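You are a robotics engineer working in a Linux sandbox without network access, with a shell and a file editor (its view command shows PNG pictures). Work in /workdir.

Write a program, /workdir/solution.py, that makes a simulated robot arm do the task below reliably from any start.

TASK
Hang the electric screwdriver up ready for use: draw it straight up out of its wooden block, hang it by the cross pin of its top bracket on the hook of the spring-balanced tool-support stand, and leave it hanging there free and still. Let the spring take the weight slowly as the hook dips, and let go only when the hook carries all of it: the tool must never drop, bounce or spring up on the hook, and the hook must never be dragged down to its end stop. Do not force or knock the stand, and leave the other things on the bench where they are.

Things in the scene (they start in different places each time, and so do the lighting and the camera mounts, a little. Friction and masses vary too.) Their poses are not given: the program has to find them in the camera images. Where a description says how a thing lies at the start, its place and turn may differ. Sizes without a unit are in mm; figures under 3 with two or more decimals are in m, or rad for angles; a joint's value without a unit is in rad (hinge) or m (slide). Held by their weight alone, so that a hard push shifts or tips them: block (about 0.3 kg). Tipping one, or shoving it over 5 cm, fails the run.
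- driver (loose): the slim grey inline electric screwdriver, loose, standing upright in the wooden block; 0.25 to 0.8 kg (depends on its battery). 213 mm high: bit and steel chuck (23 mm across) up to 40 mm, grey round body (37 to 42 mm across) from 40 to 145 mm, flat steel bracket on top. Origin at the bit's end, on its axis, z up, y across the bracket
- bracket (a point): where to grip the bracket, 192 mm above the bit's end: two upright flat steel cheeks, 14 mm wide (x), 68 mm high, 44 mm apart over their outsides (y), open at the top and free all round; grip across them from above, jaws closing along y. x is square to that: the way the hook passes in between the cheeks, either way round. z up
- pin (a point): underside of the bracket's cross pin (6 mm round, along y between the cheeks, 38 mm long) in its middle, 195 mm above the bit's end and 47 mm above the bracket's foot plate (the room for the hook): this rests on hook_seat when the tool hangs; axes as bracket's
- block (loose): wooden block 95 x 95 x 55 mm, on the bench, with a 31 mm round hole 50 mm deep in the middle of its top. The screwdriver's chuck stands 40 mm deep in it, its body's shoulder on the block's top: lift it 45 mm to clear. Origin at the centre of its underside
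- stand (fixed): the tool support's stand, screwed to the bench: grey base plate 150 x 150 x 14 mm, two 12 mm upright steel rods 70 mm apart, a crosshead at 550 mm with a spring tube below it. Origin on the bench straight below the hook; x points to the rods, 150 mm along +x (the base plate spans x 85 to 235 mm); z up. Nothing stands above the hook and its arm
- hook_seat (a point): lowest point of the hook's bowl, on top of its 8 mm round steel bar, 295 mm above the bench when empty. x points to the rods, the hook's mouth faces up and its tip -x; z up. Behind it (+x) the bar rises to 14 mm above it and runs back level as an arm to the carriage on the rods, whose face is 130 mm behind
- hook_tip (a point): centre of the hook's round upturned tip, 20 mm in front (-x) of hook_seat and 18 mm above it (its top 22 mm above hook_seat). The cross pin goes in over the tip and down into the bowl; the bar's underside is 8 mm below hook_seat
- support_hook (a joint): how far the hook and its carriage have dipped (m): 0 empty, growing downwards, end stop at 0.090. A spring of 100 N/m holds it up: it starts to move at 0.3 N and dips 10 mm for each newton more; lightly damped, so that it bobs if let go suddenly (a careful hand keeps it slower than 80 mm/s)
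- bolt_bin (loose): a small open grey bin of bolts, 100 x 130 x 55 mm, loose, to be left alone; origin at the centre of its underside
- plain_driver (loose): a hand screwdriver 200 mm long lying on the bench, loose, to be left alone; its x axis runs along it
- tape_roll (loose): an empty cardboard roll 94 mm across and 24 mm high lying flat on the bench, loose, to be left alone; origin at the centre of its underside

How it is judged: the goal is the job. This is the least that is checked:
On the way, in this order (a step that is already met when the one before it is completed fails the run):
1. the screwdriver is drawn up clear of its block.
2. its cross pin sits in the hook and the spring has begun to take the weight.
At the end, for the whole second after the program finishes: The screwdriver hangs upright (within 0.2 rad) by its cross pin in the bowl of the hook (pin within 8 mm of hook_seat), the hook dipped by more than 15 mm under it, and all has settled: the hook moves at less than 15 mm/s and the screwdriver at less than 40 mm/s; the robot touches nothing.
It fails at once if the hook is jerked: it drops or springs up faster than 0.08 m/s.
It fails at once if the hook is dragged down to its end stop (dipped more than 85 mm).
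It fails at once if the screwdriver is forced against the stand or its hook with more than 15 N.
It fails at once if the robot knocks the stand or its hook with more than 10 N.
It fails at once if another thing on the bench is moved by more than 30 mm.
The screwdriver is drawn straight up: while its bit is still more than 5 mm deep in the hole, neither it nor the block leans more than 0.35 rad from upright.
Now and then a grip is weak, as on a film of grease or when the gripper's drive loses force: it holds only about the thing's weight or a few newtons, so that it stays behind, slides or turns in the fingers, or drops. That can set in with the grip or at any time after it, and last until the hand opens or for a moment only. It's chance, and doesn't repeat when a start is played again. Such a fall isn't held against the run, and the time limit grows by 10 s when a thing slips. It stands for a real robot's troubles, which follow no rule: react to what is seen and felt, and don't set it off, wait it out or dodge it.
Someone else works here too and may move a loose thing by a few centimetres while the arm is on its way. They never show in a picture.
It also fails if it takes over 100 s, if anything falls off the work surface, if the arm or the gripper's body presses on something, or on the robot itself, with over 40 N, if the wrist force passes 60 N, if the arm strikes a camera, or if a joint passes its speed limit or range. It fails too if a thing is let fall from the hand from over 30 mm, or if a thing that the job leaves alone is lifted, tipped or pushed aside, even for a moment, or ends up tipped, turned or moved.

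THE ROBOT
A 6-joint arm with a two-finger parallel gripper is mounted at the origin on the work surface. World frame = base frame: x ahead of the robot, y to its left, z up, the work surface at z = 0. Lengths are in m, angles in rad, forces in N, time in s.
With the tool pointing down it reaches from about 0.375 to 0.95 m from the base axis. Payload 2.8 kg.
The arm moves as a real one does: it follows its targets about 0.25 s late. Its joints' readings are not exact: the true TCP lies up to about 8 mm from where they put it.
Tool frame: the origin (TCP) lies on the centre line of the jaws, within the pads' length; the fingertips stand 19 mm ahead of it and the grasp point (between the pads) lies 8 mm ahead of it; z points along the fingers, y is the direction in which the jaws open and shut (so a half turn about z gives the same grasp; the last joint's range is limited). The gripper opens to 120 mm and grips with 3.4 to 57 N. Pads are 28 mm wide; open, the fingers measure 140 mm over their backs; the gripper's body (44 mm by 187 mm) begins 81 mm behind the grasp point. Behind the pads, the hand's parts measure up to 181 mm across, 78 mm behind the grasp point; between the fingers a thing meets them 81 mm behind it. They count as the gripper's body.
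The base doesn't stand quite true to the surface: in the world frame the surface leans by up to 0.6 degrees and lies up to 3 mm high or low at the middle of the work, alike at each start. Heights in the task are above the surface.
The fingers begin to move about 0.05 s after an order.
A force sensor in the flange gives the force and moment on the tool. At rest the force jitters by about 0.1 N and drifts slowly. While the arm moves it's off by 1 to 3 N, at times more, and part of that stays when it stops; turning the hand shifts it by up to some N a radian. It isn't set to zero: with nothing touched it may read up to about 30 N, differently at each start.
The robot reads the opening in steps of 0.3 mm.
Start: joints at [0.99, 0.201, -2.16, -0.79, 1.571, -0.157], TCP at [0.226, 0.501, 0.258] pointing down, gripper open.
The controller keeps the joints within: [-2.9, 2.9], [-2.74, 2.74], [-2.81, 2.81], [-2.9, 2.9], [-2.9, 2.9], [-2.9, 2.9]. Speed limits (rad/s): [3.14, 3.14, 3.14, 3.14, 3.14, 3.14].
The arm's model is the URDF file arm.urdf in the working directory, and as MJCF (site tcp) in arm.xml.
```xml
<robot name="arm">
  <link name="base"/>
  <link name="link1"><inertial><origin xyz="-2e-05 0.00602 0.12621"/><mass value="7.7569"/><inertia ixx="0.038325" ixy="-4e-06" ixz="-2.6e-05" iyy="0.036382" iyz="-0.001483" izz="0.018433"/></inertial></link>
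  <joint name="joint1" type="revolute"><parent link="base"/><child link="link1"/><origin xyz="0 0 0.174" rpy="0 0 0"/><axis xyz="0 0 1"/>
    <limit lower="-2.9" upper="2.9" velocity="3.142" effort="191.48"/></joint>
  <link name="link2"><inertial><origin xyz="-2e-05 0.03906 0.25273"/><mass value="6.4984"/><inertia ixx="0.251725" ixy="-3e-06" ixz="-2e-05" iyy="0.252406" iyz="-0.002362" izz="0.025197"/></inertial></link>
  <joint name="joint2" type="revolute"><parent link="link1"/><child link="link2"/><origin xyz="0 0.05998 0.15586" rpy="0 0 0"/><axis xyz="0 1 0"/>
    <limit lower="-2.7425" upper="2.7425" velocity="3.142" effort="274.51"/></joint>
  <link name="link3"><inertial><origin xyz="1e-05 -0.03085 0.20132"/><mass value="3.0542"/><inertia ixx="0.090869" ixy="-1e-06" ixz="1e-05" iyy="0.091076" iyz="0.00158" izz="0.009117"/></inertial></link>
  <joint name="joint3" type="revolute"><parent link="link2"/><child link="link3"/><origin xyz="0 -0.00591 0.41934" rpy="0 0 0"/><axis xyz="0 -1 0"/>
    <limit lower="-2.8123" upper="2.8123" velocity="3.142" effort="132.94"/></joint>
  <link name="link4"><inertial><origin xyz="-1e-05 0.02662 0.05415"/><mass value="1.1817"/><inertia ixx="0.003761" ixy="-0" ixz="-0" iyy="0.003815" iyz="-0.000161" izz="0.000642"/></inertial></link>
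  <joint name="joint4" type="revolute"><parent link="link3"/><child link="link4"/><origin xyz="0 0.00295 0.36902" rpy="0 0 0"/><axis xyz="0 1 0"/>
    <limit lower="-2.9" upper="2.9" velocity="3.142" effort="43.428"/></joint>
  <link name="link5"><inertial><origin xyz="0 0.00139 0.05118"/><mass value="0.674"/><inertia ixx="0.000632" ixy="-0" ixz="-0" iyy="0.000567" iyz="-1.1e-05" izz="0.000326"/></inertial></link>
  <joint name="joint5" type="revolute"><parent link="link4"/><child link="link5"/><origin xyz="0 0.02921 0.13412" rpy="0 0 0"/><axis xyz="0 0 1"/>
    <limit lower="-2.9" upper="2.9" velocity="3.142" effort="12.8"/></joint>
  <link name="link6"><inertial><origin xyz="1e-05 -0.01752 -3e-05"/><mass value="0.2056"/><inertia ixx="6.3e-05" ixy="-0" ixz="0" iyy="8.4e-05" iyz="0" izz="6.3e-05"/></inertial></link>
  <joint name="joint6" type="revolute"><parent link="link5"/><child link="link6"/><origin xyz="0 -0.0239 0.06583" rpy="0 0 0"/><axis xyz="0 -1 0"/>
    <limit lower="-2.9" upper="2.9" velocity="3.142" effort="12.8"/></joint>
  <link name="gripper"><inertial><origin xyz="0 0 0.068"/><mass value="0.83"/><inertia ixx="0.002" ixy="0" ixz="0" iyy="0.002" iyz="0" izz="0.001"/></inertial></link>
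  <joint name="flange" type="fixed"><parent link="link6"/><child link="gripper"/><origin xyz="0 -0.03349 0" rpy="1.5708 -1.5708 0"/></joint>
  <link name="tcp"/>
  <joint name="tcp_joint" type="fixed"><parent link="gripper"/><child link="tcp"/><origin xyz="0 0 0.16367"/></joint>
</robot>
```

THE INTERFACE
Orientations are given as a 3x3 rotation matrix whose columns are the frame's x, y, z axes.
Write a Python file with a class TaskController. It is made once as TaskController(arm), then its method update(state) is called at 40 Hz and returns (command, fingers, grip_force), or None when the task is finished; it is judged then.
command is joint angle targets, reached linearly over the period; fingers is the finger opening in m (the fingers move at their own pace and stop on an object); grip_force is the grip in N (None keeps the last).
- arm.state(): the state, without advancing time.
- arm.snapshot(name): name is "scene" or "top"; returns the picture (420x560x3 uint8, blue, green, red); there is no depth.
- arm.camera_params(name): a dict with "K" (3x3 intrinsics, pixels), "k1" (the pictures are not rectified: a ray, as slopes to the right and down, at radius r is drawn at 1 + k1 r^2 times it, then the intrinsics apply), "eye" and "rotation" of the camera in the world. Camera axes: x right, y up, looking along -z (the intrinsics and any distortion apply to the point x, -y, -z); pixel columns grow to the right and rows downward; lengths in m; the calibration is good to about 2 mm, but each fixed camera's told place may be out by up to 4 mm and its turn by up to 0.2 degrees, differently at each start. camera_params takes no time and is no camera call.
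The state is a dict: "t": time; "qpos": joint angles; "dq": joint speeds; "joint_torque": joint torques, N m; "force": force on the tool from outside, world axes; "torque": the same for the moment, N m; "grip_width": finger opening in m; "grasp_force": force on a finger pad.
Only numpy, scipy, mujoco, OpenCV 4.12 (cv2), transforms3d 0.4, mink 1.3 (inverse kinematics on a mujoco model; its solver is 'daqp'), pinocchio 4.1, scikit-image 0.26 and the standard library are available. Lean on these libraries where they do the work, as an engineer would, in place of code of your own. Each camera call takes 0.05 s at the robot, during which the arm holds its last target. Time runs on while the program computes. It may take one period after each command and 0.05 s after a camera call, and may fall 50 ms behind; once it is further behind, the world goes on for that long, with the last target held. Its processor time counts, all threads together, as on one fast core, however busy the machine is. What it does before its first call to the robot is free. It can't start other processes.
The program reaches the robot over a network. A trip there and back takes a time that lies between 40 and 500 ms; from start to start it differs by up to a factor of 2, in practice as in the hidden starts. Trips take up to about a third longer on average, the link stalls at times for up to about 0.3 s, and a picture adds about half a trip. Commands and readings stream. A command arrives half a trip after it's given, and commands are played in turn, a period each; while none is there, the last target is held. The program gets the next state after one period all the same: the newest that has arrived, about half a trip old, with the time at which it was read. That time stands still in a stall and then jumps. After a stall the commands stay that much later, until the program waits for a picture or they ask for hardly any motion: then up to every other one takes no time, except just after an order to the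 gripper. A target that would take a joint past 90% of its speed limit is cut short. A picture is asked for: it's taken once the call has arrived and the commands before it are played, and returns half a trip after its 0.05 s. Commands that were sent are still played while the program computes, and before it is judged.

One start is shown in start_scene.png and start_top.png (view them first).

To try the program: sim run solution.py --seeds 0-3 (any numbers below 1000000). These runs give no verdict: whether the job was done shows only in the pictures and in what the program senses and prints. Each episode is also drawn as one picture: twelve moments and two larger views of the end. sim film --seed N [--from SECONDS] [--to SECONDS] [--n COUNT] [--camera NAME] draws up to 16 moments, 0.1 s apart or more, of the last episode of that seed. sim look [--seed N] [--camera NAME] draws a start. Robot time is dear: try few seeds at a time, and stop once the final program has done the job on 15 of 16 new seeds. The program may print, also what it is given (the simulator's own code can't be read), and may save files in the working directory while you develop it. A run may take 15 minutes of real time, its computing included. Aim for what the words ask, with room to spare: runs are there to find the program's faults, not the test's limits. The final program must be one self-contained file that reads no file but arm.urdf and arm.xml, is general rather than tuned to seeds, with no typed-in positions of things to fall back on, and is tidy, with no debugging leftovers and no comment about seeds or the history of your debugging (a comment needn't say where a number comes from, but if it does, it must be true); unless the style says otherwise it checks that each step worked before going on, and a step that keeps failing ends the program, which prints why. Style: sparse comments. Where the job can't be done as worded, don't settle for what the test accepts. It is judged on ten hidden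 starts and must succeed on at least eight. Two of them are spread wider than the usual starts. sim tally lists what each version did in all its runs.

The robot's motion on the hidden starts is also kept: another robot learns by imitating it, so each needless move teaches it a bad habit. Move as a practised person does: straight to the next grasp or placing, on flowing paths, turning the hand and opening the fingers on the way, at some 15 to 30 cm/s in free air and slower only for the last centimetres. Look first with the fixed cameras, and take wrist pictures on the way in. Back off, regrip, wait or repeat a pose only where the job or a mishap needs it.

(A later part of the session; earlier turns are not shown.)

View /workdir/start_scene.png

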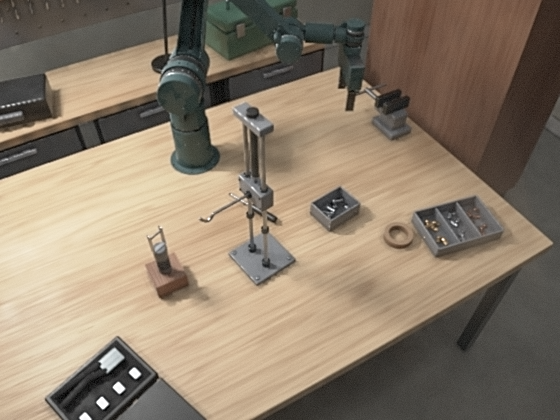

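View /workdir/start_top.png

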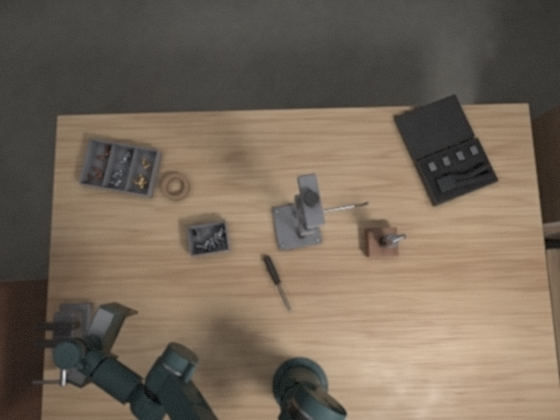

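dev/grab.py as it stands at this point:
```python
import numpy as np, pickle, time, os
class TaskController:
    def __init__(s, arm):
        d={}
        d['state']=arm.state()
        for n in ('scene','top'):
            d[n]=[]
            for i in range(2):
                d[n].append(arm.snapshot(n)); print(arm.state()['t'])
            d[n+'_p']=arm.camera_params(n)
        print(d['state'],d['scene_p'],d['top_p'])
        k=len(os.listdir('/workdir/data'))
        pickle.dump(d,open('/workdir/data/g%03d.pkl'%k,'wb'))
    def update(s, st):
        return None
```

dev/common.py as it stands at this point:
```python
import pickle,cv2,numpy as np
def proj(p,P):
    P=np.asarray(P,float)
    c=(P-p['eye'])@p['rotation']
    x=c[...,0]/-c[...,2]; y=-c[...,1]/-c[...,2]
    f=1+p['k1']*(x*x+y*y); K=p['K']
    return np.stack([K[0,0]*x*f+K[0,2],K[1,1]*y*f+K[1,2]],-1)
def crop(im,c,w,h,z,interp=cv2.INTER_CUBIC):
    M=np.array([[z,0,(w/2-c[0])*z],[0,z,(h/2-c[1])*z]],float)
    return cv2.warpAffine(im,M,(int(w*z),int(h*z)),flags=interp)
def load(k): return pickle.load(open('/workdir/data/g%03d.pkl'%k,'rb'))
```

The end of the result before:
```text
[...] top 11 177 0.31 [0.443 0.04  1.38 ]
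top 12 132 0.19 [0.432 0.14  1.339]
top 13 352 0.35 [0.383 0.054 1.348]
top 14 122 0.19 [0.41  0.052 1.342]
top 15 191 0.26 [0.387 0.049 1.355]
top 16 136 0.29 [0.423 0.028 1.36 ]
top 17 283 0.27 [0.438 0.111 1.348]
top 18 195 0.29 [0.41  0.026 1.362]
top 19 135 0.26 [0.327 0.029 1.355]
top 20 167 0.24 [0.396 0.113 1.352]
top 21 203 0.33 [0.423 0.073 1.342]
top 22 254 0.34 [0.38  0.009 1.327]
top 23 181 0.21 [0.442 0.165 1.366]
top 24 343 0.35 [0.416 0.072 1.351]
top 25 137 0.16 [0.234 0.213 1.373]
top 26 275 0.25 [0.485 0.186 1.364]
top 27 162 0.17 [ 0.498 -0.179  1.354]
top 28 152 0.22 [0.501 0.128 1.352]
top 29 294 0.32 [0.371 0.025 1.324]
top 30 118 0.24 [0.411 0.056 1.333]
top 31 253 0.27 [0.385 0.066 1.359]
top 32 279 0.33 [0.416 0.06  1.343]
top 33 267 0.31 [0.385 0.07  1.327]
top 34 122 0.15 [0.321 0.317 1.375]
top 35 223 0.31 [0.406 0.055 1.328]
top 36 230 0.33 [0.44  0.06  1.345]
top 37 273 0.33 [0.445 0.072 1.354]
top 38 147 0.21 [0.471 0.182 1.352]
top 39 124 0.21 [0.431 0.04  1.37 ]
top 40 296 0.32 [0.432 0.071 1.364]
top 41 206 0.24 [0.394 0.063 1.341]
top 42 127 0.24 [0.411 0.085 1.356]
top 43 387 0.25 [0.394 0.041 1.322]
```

```bash
cd /workdir; rm dev/poses.py; for s in $(seq 4 43); do rm data/g$(printf %03d $s).pkl; done
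cat > dev/grab.py <<'E'
import numpy as np, pickle, os
class TaskController:
    def __init__(s, arm):
        d={'state':arm.state()}
        for n in ('scene','top'):
            d[n]=[arm.snapshot(n)]; d[n+'_p']=arm.camera_params(n)
        k=len([f for f in os.listdir('/workdir/data') if f[0]=='g'])
        pickle.dump(d,open('/workdir/data/g%03d.pkl'%k,'wb'))
    def update(s, st):
        return None
E
sim run dev/grab.py --seeds 4-29 | grep seed | tr '\n' ' '
python3 -c "
import sys; sys.path.insert(0,'dev')
from common import *
import mujoco
m=mujoco.MjModel.from_xml_path('arm.xml');D=mujoco.MjData(m)
D.qpos[:]=load(0)['state']['qpos'];mujoco.mj_forward(m,D)
print(D.site_xpos,D.site_xmat.reshape(3,3),D.xpos,D.qfrc_bias,load(0)['state']['joint_torque'])
r1=[];r2=[]
for k in range(6):
    d=load(k)
    for c,r in (('scene',r1),('top',r2)):
        u=proj(d[c+'_p'],D.site_xpos[0]+[0,0,.07]); im=crop(d[c][0],u,100,130,3)
        for P in (D.site_xpos[0],D.xpos[-1],D.xpos[-2]):
            v=(proj(d[c+'_p'],P)-u+[50,65])*3; cv2.circle(im,(int(v[0]),int(v[1])),2,(0,0,255),-1)
        r.append(im)
cv2.imwrite('/tmp/a.png',np.vstack([np.hstack(r1),np.hstack(r2)]))
"
```

View /tmp/a.png

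```text
seed 4: ran (1.92 s) seed 5: ran (1.94 s) seed 6: ran (1.77 s) seed 7: ran (1.82 s) seed 8: ran (2.02 s) seed 9: ran (2.02 s) seed 10: ran (1.88 s) seed 11: ran (1.99 s) seed 12: ran (2.05 s) seed 13: ran (1.91 s) seed 14: ran (1.94 s) seed 15: ran (1.96 s) seed 16: ran (1.84 s) seed 17: ran (2.13 s) seed 18: ran (2.09 s) seed 19: ran (2.06 s) seed 20: ran (2.05 s) seed 21: ran (1.92 s) seed 22: ran (2.07 s) seed 23: ran (2.05 s) seed 24: ran (1.8 s) seed 25: ran (1.87 s) seed 26: ran (2.1 s) seed 27: ran (2.0 s) seed 28: ran (1.82 s) seed 29: ran (2.02 s) [[0.22382593 0.49782983 0.25345785]] [[ 0.41116912  0.91153743 -0.00628213]
 [ 0.91148921 -0.41121317 -0.00954686]
 [-0.01128562 -0.00180072 -0.99993469]] [[ 0.          0.          0.        ]
 [ 0.          0.          0.174     ]
 [-0.0501325   0.03292921  0.32986   ]
 [ 0.00076009  0.09964478  0.74076138]
 [ 0.13986276  0.31679261  0.47678841]
 [ 0.18907595  0.44492189  0.47525571]
 [ 0.2250644   0.49971214  0.45060498]
 [ 0.22485412  0.49939237  0.41711717]] [ 0.00000000e+00 -2.34968011e+01  1.54001662e+01 -3.87143178e+00
  1.88446122e-05 -1.41837661e-07] [-2.46279523e-01 -4.14460558e+01  1.51690778e+01 -3.78918796e+00
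  2.12850793e-02 -5.74061055e-03]
```

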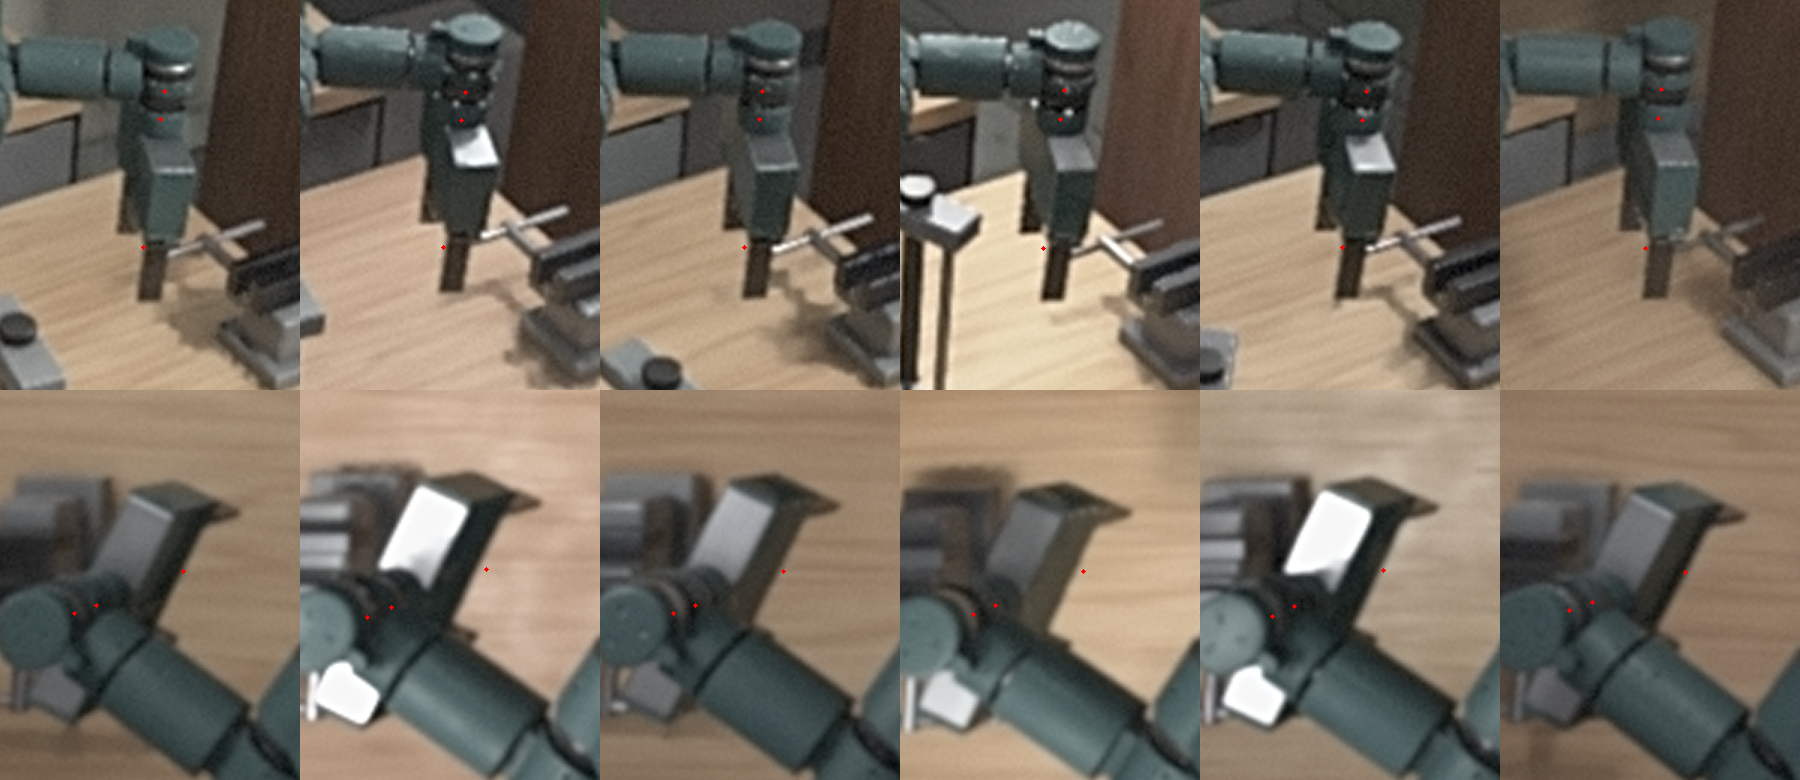

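```bash
cd /workdir; python3 -c "
import sys; sys.path.insert(0,'dev')
from common import *
rows=[]
for k in (0,5,14,20,26):
    d=load(k); r=[]
    for c in ('scene','top'):
        im=cv2.GaussianBlur(d[c][0].astype(np.float32),(0,0),.8)[80:330,100:460]
        L=np.log(im+4); w=L[...,2]-L[...,0]; rg=L[...,2]-L[...,1]
        w0=np.median(w); rg0=np.median(rg); print(k,c,w0,rg0)
        r.append(np.clip(w/w0*160,0,255)); r.append(np.clip((rg-rg0-0.25*(w-w0))*900+100,0,255))
    rows.append(np.hstack(r))
cv2.imwrite('/tmp/a.png',np.vstack(rows))
"
```

View /tmp/a.png

```text
0 scene 0.32282352 0.13328528
0 top 0.3305626 0.14416027
5 scene 0.3462832 0.15494871
5 top 0.34966636 0.16497135
14 scene 0.31659746 0.13131952
14 top 0.30404925 0.13407183
20 scene 0.31530237 0.13129878
20 top 0.33546233 0.15313148
26 scene 0.30560827 0.12737584
26 top 0.33672 0.14681506
[ WARN:0@0.054] global loadsave.cpp:1063 imwrite_ Unsupported depth image for selected encoder is fallbacked to CV_8U.
```

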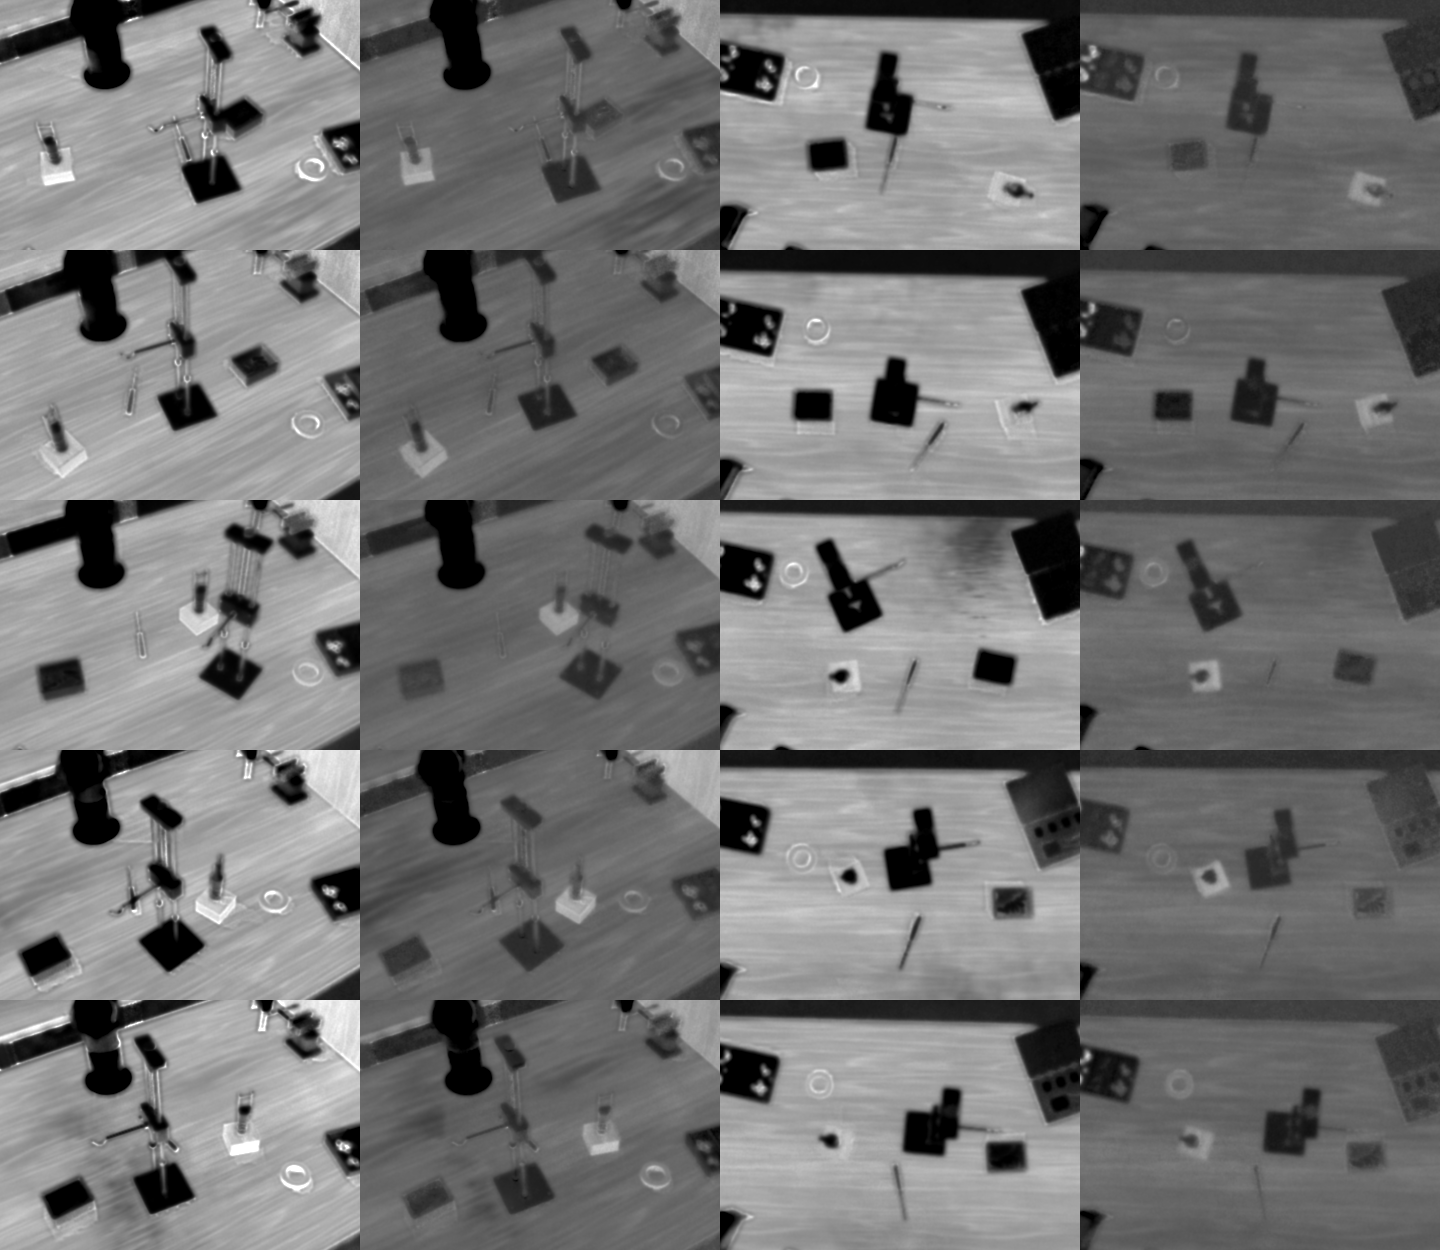

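```bash
cd /workdir; ls data | wc -l; cat > dev/vision.py <<'E'
import cv2
import numpy as np
from scipy.spatial.transform import Rotation

cv2.setNumThreads(1)

CAMERAS = ("scene", "top")
BLUR = {"scene": 0.6, "top": 0.9}  # pixels
SUB = 4  # samples per pixel, each way
SIDES = 12
UP = np.array([0.0, 0.0, 1.0])


def turn(yaw):
    c, s = np.cos(yaw), np.sin(yaw)
    return np.array([[c, -s, 0], [s, c, 0], [0, 0, 1.0]])


def box(x, y, z, layer=0):
    """Faces of a box given by its spans in mm, each with a shade of its own."""
    ring = np.array([[x[0], y[0]], [x[1], y[0]], [x[1], y[1]], [x[0], y[1]]], float)
    return prism(np.c_[ring, [z[0]] * 4], np.c_[ring, [z[1]] * 4], range(6), layer)


def rod(a, b, radius, layer=0):
    """Faces of a round bar from a to b in mm; a thin one has a single shade."""
    a, b = np.array(a, float), np.array(b, float)
    u, v = np.linalg.svd((b - a)[None])[2][1:]
    n = SIDES if radius > 10 else 6
    t = np.arange(n)[:, None] * 2 * np.pi / n
    ring = radius * 2 / (1 + np.cos(np.pi / n)) * (np.cos(t) * u + np.sin(t) * v)
    shades = [0, 1] + [2 + i // 2 for i in range(n)] if radius > 10 else [0] * (n + 2)
    return prism(a + ring, b + ring, shades, layer)


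def prism(low, high, shades, layer):
    n = len(low)
    faces = [low, high] + [np.array([low[i - 1], low[i], high[i], high[i - 1]]) for i in range(n)]
    return faces, list(shades), (low + high).mean(0) / 2, layer


class Shape:
    """Convex parts, drawn layer by layer and from far to near."""

    def __init__(self, parts):
        corners, normals, centres, shades, layers = [], [], [], [], []
        for faces, shade, centre, layer in parts:
            first = max(shades, default=-1) + 1
            for face, s in zip(faces, shade):
                normal = np.cross(face[1] - face[0], face[2] - face[1])
                corners.append(face[np.minimum(np.arange(SIDES), len(face) - 1)])
                normals.append(normal * np.sign(normal @ (face[0] - centre)))
                centres.append(centre)
                shades.append(first + s)
                layers.append(layer)
        self.corners, self.centres = np.array(corners) / 1000, np.array(centres) / 1000
        self.normals, self.shades, self.layers = np.array(normals), np.array(shades), np.array(layers)
        self.count = max(shades) + 1


class View:
    """One picture with its camera."""

    def __init__(self, name, picture, params):
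        self.name, self.picture = name, picture.astype(np.float32)
        self.K, self.k1 = np.asarray(params["K"]), params["k1"]
        self.eye, self.R = np.array(params["eye"]), np.asarray(params["rotation"])

    def project(self, points):
        c = (points - self.eye) @ self.R
        slope = c[..., :2] / c[..., 2:] * [-1, 1]
        slope *= 1 + self.k1 * (slope**2).sum(-1, keepdims=True)
        return slope * np.diag(self.K)[:2] + self.K[:2, 2]

    def sample(self, image, points):
        uv = self.project(points).astype(np.float32)
        return cv2.remap(image, uv, None, cv2.INTER_LINEAR)

    def colour_maps(self):
        """How grey (stand, tool) and how red (block) each pixel is against the bench, 0 to 1."""
        log = np.log(cv2.GaussianBlur(self.picture, (0, 0), 0.8) + 4)
        warm, red = log[..., 2] - log[..., 0], log[..., 2] - log[..., 1]
        bench = self.project(floor_grid(0.05))
        u, v = np.clip(bench, 0, np.array(warm.shape[::-1]) - 1).astype(int).T
        warm0, red0 = np.median(warm[v, u]), np.median(red[v, u])
        grey = np.clip((0.8 - warm / warm0) / 0.5, 0, 1)
        red = np.clip((red - red0 - 0.25 * (warm - warm0)) / 0.06, 0, 1)
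        return grey.astype(np.float32), red.astype(np.float32)

    def paint(self, things, origin, size):
        """Shade numbers (0 is background) of posed shapes in a window, SUB times enlarged."""
        polygons, shades, order, first = [], [], [], 1
        for shape, R, p in things:
            eye = (self.eye - p) @ R
            front = ((eye - shape.corners[:, 0]) * shape.normals).sum(1) > 0
            polygons.append(self.project(shape.corners[front] @ R.T + p))
            shades.append(shape.shades[front] + first)
            order.append(shape.layers[front] - np.linalg.norm(shape.centres[front] - eye, axis=1))
            first += shape.count
        polygons = np.rint(((np.vstack(polygons) - origin + 0.5) * SUB - 0.5) * 16).astype(np.int32)
        shades = np.concatenate(shades).tolist()
        canvas = np.zeros((size[1] * SUB, size[0] * SUB), np.uint8)
        for i in np.argsort(np.concatenate(order)):
            cv2.fillConvexPoly(canvas, polygons[i], shades[i], 8, 4)
        return canvas


def floor_grid(step):
    """Points on the bench within the arm's reach."""
    x, y = np.meshgrid(np.arange(0.2, 0.95, step), np.arange(-0.6, 0.6, step))
    points = np.c_[x.ravel(), y.ravel(), np.zeros(x.size)]
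    reach = np.linalg.norm(points, axis=1)
    return points[(reach > 0.3) & (reach < 0.98)]


class Match:
    """Compares a window of a picture with drawn shapes whose shades are fitted to it."""

    def __init__(self, view, targets, others=(), margin=5):
        self.view, self.others = view, list(others)
        uv = np.vstack([view.project(s.corners.reshape(-1, 3) @ R.T + p) for s, R, p in targets])
        limit = np.array(view.picture.shape[1::-1])
        self.origin = np.clip(uv.min(0).astype(int) - margin - 4, 0, limit - 8)
        end = np.clip(uv.max(0).astype(int) + margin + 5, self.origin + 8, limit)
        self.size = tuple((end - self.origin).tolist())
        self.image = view.picture[self.origin[1]:end[1], self.origin[0]:end[0]]
        covered = np.max([self.cover([t]) for t in targets], 0)
        self.near = cv2.dilate(covered, np.ones((2 * margin + 1,) * 2)).ravel() > 0
        if self.others:
            covered = np.maximum(covered, self.cover(self.others))
        free = 1 - cv2.dilate(covered, np.ones((3, 3)))[..., None].astype(np.float32)
        stack = np.dstack([self.image * free, free])
        mean = cv2.GaussianBlur(stack, (0, 0), 2.0) + 0.02 * cv2.blur(stack, (31, 31)) + 1e-6
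        self.background = mean[..., :3] / mean[..., 3:]
        w, h = self.size
        self.cell = (np.arange(h * SUB)[:, None] // SUB * w + np.arange(w * SUB) // SUB)

    def cover(self, things):
        canvas = np.minimum(self.view.paint(things, self.origin, self.size), 1) * np.uint8(255)
        return (cv2.resize(canvas, self.size, interpolation=cv2.INTER_AREA) > 0).astype(np.uint8)

    def edges(self, image):
        fine = image - 0.85 * cv2.blur(image, (5, 5))
        return fine.reshape(len(self.near), -1)[self.near]

    def soften(self, image):
        return cv2.GaussianBlur(image, (5, 5), BLUR[self.view.name]).reshape(*image.shape[:2], -1)

    def solve(self, things):
        """Fit the shades; returns the robust cost and keeps the residual and its weights."""
        canvas = self.view.paint(list(things) + self.others, self.origin, self.size)
        on = canvas > 0
        shades = canvas[on]
        used = np.flatnonzero(np.bincount(shades, minlength=2)[1:] >= 0 if not len(shades) else np.bincount(shades)[1:]) + 1
        index = np.zeros(256, int)
        index[used] = np.arange(len(used))
        w, h = self.size
        share = np.bincount(self.cell[on] * len(used) + index[shades], minlength=w * h * len(used))
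        share = self.soften(share.reshape(h, w, -1).astype(np.float32) / SUB**2)
        A = self.edges(share)
        b = self.edges(self.image - self.background * (1 - share.sum(2, keepdims=True)))
        weight = np.ones((len(b), 1), np.float32)
        usual = self.background.mean((0, 1)) * 0.6
        for _ in range(2):
            Aw = A * weight
            colours = np.linalg.solve(Aw.T @ A + 0.01 * np.eye(len(used)), Aw.T @ b + 0.01 * usual)
            self.residual = b - A @ np.clip(colours, 0, 300).astype(np.float32)
            excess = (self.residual**2).mean(1, keepdims=True) / 6.0**2
            weight = 1 / (1 + excess)
        self.weight = weight
        self.palette = np.zeros((256, 1, 4), np.uint8)
        self.palette[1:, 0] = *usual, 255
        self.palette[used, 0, :3] = np.clip(colours, 0, 255)
        return np.log1p(excess).sum()

    def draw(self, things):
        canvas = self.view.paint(list(things) + self.others, self.origin, self.size)
        rgba = cv2.LUT(cv2.merge([canvas] * 4), self.palette)
        rgba = self.soften(cv2.resize(rgba, self.size, interpolation=cv2.INTER_AREA).astype(np.float32))
        return rgba[..., :3] + self.background * (1 - rgba[..., 3:] / 255)


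def fit(views, place, guess, steps, spread, others=lambda view: (), rounds=6):
    """Gauss-Newton fit of the parameters of place(parameters, view) to the pictures."""
    guess, steps = np.array(guess, float), np.array(steps, float)
    prior = np.diag((steps / spread) ** 2)
    x = guess.copy()
    for i in range(rounds):
        if i % 3 == 0:
            matches = [Match(v, place(x, v), others(v), 3) for v in views]
        H, g, cost = prior.copy(), prior @ ((guess - x) / steps), 0
        for m in matches:
            cost += m.solve(place(x, m.view))
            J = np.array([m.edges(m.draw(place(x + d, m.view)) - m.draw(place(x - d, m.view))) / 2
                          for d in np.diag(steps)])
            Jw = (J * m.weight).reshape(len(x), -1) / 30.0**2
            H += Jw @ J.reshape(len(x), -1).T
            g += Jw @ m.residual.ravel()
        move = np.clip(1.6 * np.linalg.solve(H, g), -3, 3)
        x += move * steps
        if i >= 3 and np.abs(move).max() < 0.1:
            break
    fit.matches = matches
    return x, np.sqrt(np.diag(np.linalg.inv(H))) * steps, cost
E
cat > dev/models.py <<'E'
from vision import *
SP=dict(chx=20,chy=62,ch0=540,ch1=562,cx=20,cy=52,c0=285,c1=335,kr=16,k1=575,tr=10,t0=360,col=185,px0=85,px1=235,py=75,pz=14,armz=305,bx=20,tipx=-20,tipz=313)
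def stand_shape(P=SP):
    g=type('g',(),P)
    parts=[box((g.px0,g.px1),(-g.py,g.py),(0,g.pz),-1)]
    for y in (-35,35):
        parts+=[rod((150,y,14),(150,y,32),9.9),rod((150,y,32),(150,y,g.col-6),6),rod((150,y,g.col-6),(150,y,g.col+6),9.9),rod((150,y,g.col+6),(150,y,g.c0),6),
                rod((150,y,g.c1),(150,y,g.c1+6),9,2),rod((150,y,g.c1+6),(150,y,g.ch0),6,2)]
    parts+=[box((150-g.cx,150+g.cx),(-g.cy,g.cy),(g.c0,g.c1),1),rod((150,0,g.t0),(150,0,g.ch0),min(g.tr,10),2),
        box((150-g.chx,150+g.chx),(-g.chy,g.chy),(g.ch0,g.ch1),3),rod((150,0,g.ch1),(150,0,g.k1),g.kr,4),
        rod((130,0,g.armz),(122,0,g.armz),8,2)]
    path=[(122,g.armz),(88,g.armz),(54,g.armz),(g.bx,g.armz),(g.bx*.45,293),(0,291),(g.tipx*.5,295),(g.tipx,g.tipz)]
    parts+=[rod((a[0],0,a[1]),(b[0],0,b[1]),4,2) for a,b in zip(path,path[1:])]
    return Shape(parts)
DP=dict(r0=18.5,r1=20,r2=20,z1=48,z2=95,z3=145,cy=22,top=213,pin=198,cx=7)
def driver_shape(P=DP):
    g=type('g',(),P)
    parts=[rod((0,0,40),(0,0,g.z1),g.r0),rod((0,0,g.z1),(0,0,g.z2),g.r1),rod((0,0,g.z2),(0,0,g.z3),g.r2),box((-7,7),(-19,19),(145,148),1),
       box((-g.cx,g.cx),(-g.cy,3-g.cy),(145,g.top),2),box((-g.cx,g.cx),(g.cy-3,g.cy),(145,g.top),2),rod((0,-19,g.pin),(0,19,g.pin),3,2)]
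    parts[-1]=(parts[-1][0],parts[-1][1],np.array([0,0,198.]),2)
    return Shape(parts)
BLOCK=Shape([box((-47.5,47.5),(-47.5,47.5),(0,55),-1)])
def square(x,y,z,n=4):
    return np.array([[a,b,z] for a in np.linspace(*x,n) for b in np.linspace(*y,n)])/1000
def ring(r,z,n=12):
    t=np.arange(n)*2*np.pi/n
    return np.c_[r*np.cos(t),r*np.sin(t),np.full(n,z)]/1000
def outline(x,y,z,n=5):
    p=square(x,y,z,n).reshape(n,n,3)
    return np.vstack([p[0],p[-1],p[1:-1,0],p[1:-1,-1]])
def search_stand(views):
    grey=[v.colour_maps()[0] for v in views]
    def mean(places,pts): return sum(v.sample(g,places[:,None]+pts).mean(1) for v,g in zip(views,grey))/len(views)
    grid=floor_grid(0.012)
    s=2*mean(grid,ring(55,14,8))-mean(grid,ring(125,14,8))+mean(grid,ring(12,555,4))+mean(grid,ring(12,320,4))
    cand=grid[np.argsort(-s)[:25]]
    cand=(cand[:,None]+np.vstack([ring(5,0,4)])).reshape(-1,3)
    best=(-9,)
    for yaw in np.arange(0,2*np.pi,np.pi/24):
        R=turn(yaw).T
        arm=np.c_[np.linspace(-.14,-.04,8),np.zeros(8),np.full(8,.305)]
        s=(mean(cand,outline((-57,77),(-67,67),14)@R)-mean(cand,outline((-73,93),(-83,83),7)@R)
          +mean(cand,square((-13,13),(-55,55),560,3)@R)*.7-mean(cand,outline((-32,32),(-75,75),550,4)@R)*.7+.5*mean(cand,arm@R))
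        i=s.argmax()
        if s[i]>best[0]: best=(s[i],cand[i]-.15*R[0],yaw)
    return best
def search_block(views):
    maps=[v.colour_maps() for v in views]
    grid=floor_grid(0.007)
    axis=np.c_[np.zeros((4,2)),np.linspace(.07,.15,4)]
    s=0
    for v,(g,r) in zip(views,maps):
        s=s+2*v.sample(r,grid[:,None]+ring(38,55,8)).mean(1)+v.sample(g,grid[:,None]+axis).mean(1)*.7-v.sample(r,grid[:,None]+ring(85,55,8)).mean(1)
    i=s.argmax()
    return s[i]/len(views),grid[i]
E
cat >> dev/common.py <<'E'
import glob,time
from vision import *
KS=sorted(int(f[-7:-4]) for f in glob.glob('/workdir/data/g*.pkl'))
def views(k):
    d=load(k); return [View(c,d[c][0],d[c+'_p']) for c in CAMERAS]
def show(m,things,z=4,size=None):
    a=m.image; b=m.draw(things); r=np.clip(128+2*(a-b),0,255)
    o=np.hstack([cv2.resize(np.clip(i,0,255).astype(np.uint8),None,fx=z,fy=z,interpolation=cv2.INTER_CUBIC) for i in (a,b,r)])
    return o
def sheet(ims,n,fn='/tmp/a.png'):
    h=max(i.shape[0] for i in ims);w=max(i.shape[1] for i in ims)
    ims=[np.pad(i,((0,h-i.shape[0]),(0,w-i.shape[1]),(0,0))) for i in ims]
    while len(ims)%n: ims.append(ims[0]*0)
    cv2.imwrite(fn,np.vstack([np.hstack(ims[i:i+n]) for i in range(0,len(ims),n)]))
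E
cat > dev/t1.py <<'E'
from common import *
from models import *
S=stand_shape(); ims=[]; out={}
for k in KS:
    V=views(k); t=time.time(); sc,p,yaw=search_stand(V); t1=time.time(); sb,pb=search_block(V); t2=time.time()
    X=[]
    for v in V:
        place=lambda x,v:[(S,turn(x[2]),np.array([x[0],x[1],0])-.15*turn(x[2])[:,0])]
        x,sd,c=fit([v],place,[*(p+.15*turn(yaw)[:,0])[:2],yaw],[.001,.001,.015],[.02,.02,.2],rounds=12); X.append(x)
        if k<3: ims.append(show(fit.matches[0],place(x,v),4))
    out[k]=X,pb
    print(k,round(sc,2),p.round(3),round(yaw,2),X[0].round(3),(X[1]-X[0]).round(4),round(sb,2),pb.round(3),np.round([t1-t,t2-t1,time.time()-t2],2))
sheet(ims[:4],2); pickle.dump(out,open('/tmp/st.pkl','wb'))
E
export OPENBLAS_NUM_THREADS=1; python3 dev/t1.py
```

View /tmp/a.png

```text
30
0 1.24 [ 0.583 -0.065  0.   ] 1.44 [0.608 0.083 1.409] [-0.0011  0.001   0.0182] 1.98 [ 0.347 -0.313  0.   ] [0.07 0.05 0.22]
1 1.32 [ 0.509 -0.053  0.   ] 1.44 [0.527 0.097 1.398] [ 0.006  -0.0005  0.0417] 1.59 [ 0.501 -0.25   0.   ] [0.07 0.05 0.21]
2 1.15 [0.829 0.121 0.   ] 3.27 [0.675 0.102 3.235] [0.0047 0.0008 0.03  ] 2.02 [ 0.354 -0.404  0.   ] [0.07 0.04 0.28]
3 1.29 [0.509 0.036 0.   ] 1.96 [0.452 0.173 1.996] [-0.003   0.0023  0.013 ] 2.08 [ 0.368 -0.257  0.   ] [0.07 0.05 0.18]
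4 1.28 [ 0.541 -0.064  0.   ] 0.92 [0.638 0.054 0.927] [-0.0013  0.0002  0.0115] 1.73 [0.522 0.184 0.   ] [0.06 0.04 0.23]
5 1.44 [ 0.463 -0.089  0.   ] 1.44 [0.487 0.062 1.424] [-0.0017 -0.0029  0.0259] 1.97 [ 0.48  -0.334  0.   ] [0.06 0.04 0.23]
6 1.44 [ 0.556 -0.118  0.   ] 1.7 [0.538 0.036 1.712] [-0.0019 -0.0007  0.0195] 1.36 [0.41 0.31 0.  ] [0.07 0.05 0.28]
7 1.42 [0.661 0.03  0.   ] 1.57 [0.664 0.183 1.545] [ 0.0004 -0.0045  0.0115] 1.09 [ 0.438 -0.411  0.   ] [0.06 0.04 0.26]
8 1.43 [ 0.572 -0.025  0.   ] 1.57 [0.572 0.128 1.588] [-0.0001 -0.0061  0.0016] 1.59 [ 0.403 -0.25   0.   ] [0.07 0.04 0.24]
9 1.34 [ 0.461 -0.09   0.   ] 1.31 [0.505 0.056 1.315] [-0.0071  0.0008  0.0171] 1.54 [0.508 0.289 0.   ] [0.07 0.04 0.22]
10 1.34 [ 0.647 -0.102  0.   ] 1.83 [0.609 0.046 1.833] [ 0.0051 -0.0015 -0.0326] 1.15 [0.585 0.24  0.   ] [0.07 0.04 0.22]
11 1.35 [ 0.497 -0.173  0.   ] 1.44 [ 0.518 -0.027  1.445] [-0.0008  0.0024  0.0116] 1.75 [0.508 0.254 0.   ] [0.07 0.04 0.22]
12 1.36 [ 0.577 -0.054  0.   ] 0.92 [0.67  0.064 0.946] [-0.0072  0.0036  0.0089] 2.07 [ 0.41  -0.236  0.   ] [0.07 0.05 0.21]
13 1.34 [ 0.612 -0.13   0.   ] 1.44 [0.636 0.02  1.417] [0.0012 0.0015 0.0247] 1.91 [ 0.494 -0.243  0.   ] [0.07 0.05 0.3 ]
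14 1.23 [0.485 0.105 0.   ] 0.52 [0.62  0.182 0.458] [-0.0036 -0.0073 -0.028 ] 2.14 [0.382 0.205 0.   ] [0.07 0.04 0.32]
15 1.52 [ 0.589 -0.102  0.   ] 0.92 [0.679 0.018 0.95 ] [-0.002   0.001   0.0172] 1.98 [0.403 0.352 0.   ] [0.07 0.05 0.2 ]
16 1.17 [ 0.659 -0.041  0.   ] 1.7 [0.643 0.112 1.744] [-0.0059 -0.0065  0.0033] 1.93 [ 0.466 -0.285  0.   ] [0.07 0.04 0.27]
17 1.53 [ 0.685 -0.066  0.   ] 1.57 [0.687 0.082 1.561] [-0.0056 -0.0017  0.0229] 2.02 [0.522 0.331 0.   ] [0.07 0.05 0.24]
18 1.16 [ 0.612 -0.18   0.   ] 1.44 [ 0.636 -0.033  1.463] [-0.0093  0.0067  0.0287] 1.25 [0.522 0.268 0.   ] [0.07 0.05 0.38]
19 1.38 [ 0.48  -0.094  0.   ] 1.44 [0.499 0.057 1.452] [ 0.0002 -0.0009 -0.0118] 1.8 [0.41  0.366 0.   ] [0.06 0.04 0.17]
20 1.41 [ 0.621 -0.173  0.   ] 1.7 [ 0.604 -0.027  1.719] [-0.0033  0.0012  0.0169] 2.11 [0.557 0.17  0.   ] [0.07 0.05 0.27]
21 1.28 [ 0.581 -0.065  0.   ] 1.05 [0.65  0.066 1.051] [0.0043 0.0016 0.0107] 1.88 [0.452 0.282 0.   ] [0.07 0.05 0.26]
22 1.39 [ 0.536 -0.205  0.   ] 1.57 [ 0.537 -0.052  1.543] [ 0.0015 -0.0037  0.0225] 1.88 [0.529 0.373 0.   ] [0.07 0.05 0.27]
23 1.41 [ 0.541 -0.09   0.   ] 0.92 [0.632 0.033 0.966] [ 0.0006 -0.005   0.02  ] 2.02 [ 0.494 -0.271  0.   ] [0.07 0.04 0.28]
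24 1.16 [0.517 0.006 0.   ] 1.57 [0.52  0.156 1.538] [-0.0047  0.005   0.0142] 2.07 [ 0.452 -0.201  0.   ] [0.07 0.05 0.29]
25 1.38 [ 0.541 -0.282  0.   ] 0.92 [ 0.633 -0.167  0.927] [-0.0029  0.0061  0.0043] 1.54 [ 0.326 -0.404  0.   ] [0.07 0.05 0.25]
26 1.31 [ 0.523 -0.209  0.   ] 1.44 [ 0.545 -0.057  1.495] [-0.0017 -0.0025 -0.0014] 1.61 [0.501 0.261 0.   ] [0.07 0.05 0.31]
27 1.38 [ 0.641 -0.147  0.   ] 1.05 [ 0.715 -0.015  1.004] [-0.0017 -0.0026  0.0216] 2.27 [ 0.41  -0.208  0.   ] [0.07 0.05 0.23]
28 1.56 [ 0.546 -0.091  0.   ] 1.18 [0.605 0.049 1.158] [-0.0037 -0.0015  0.0321] 2.16 [ 0.557 -0.201  0.   ] [0.07 0.05 0.22]
29 1.23 [ 0.534 -0.007  0.   ] 1.18 [0.592 0.133 1.131] [-0.0076  0.0007  0.0517] 2.03 [ 0.361 -0.404  0.   ] [0.07 0.04 0.26]
```

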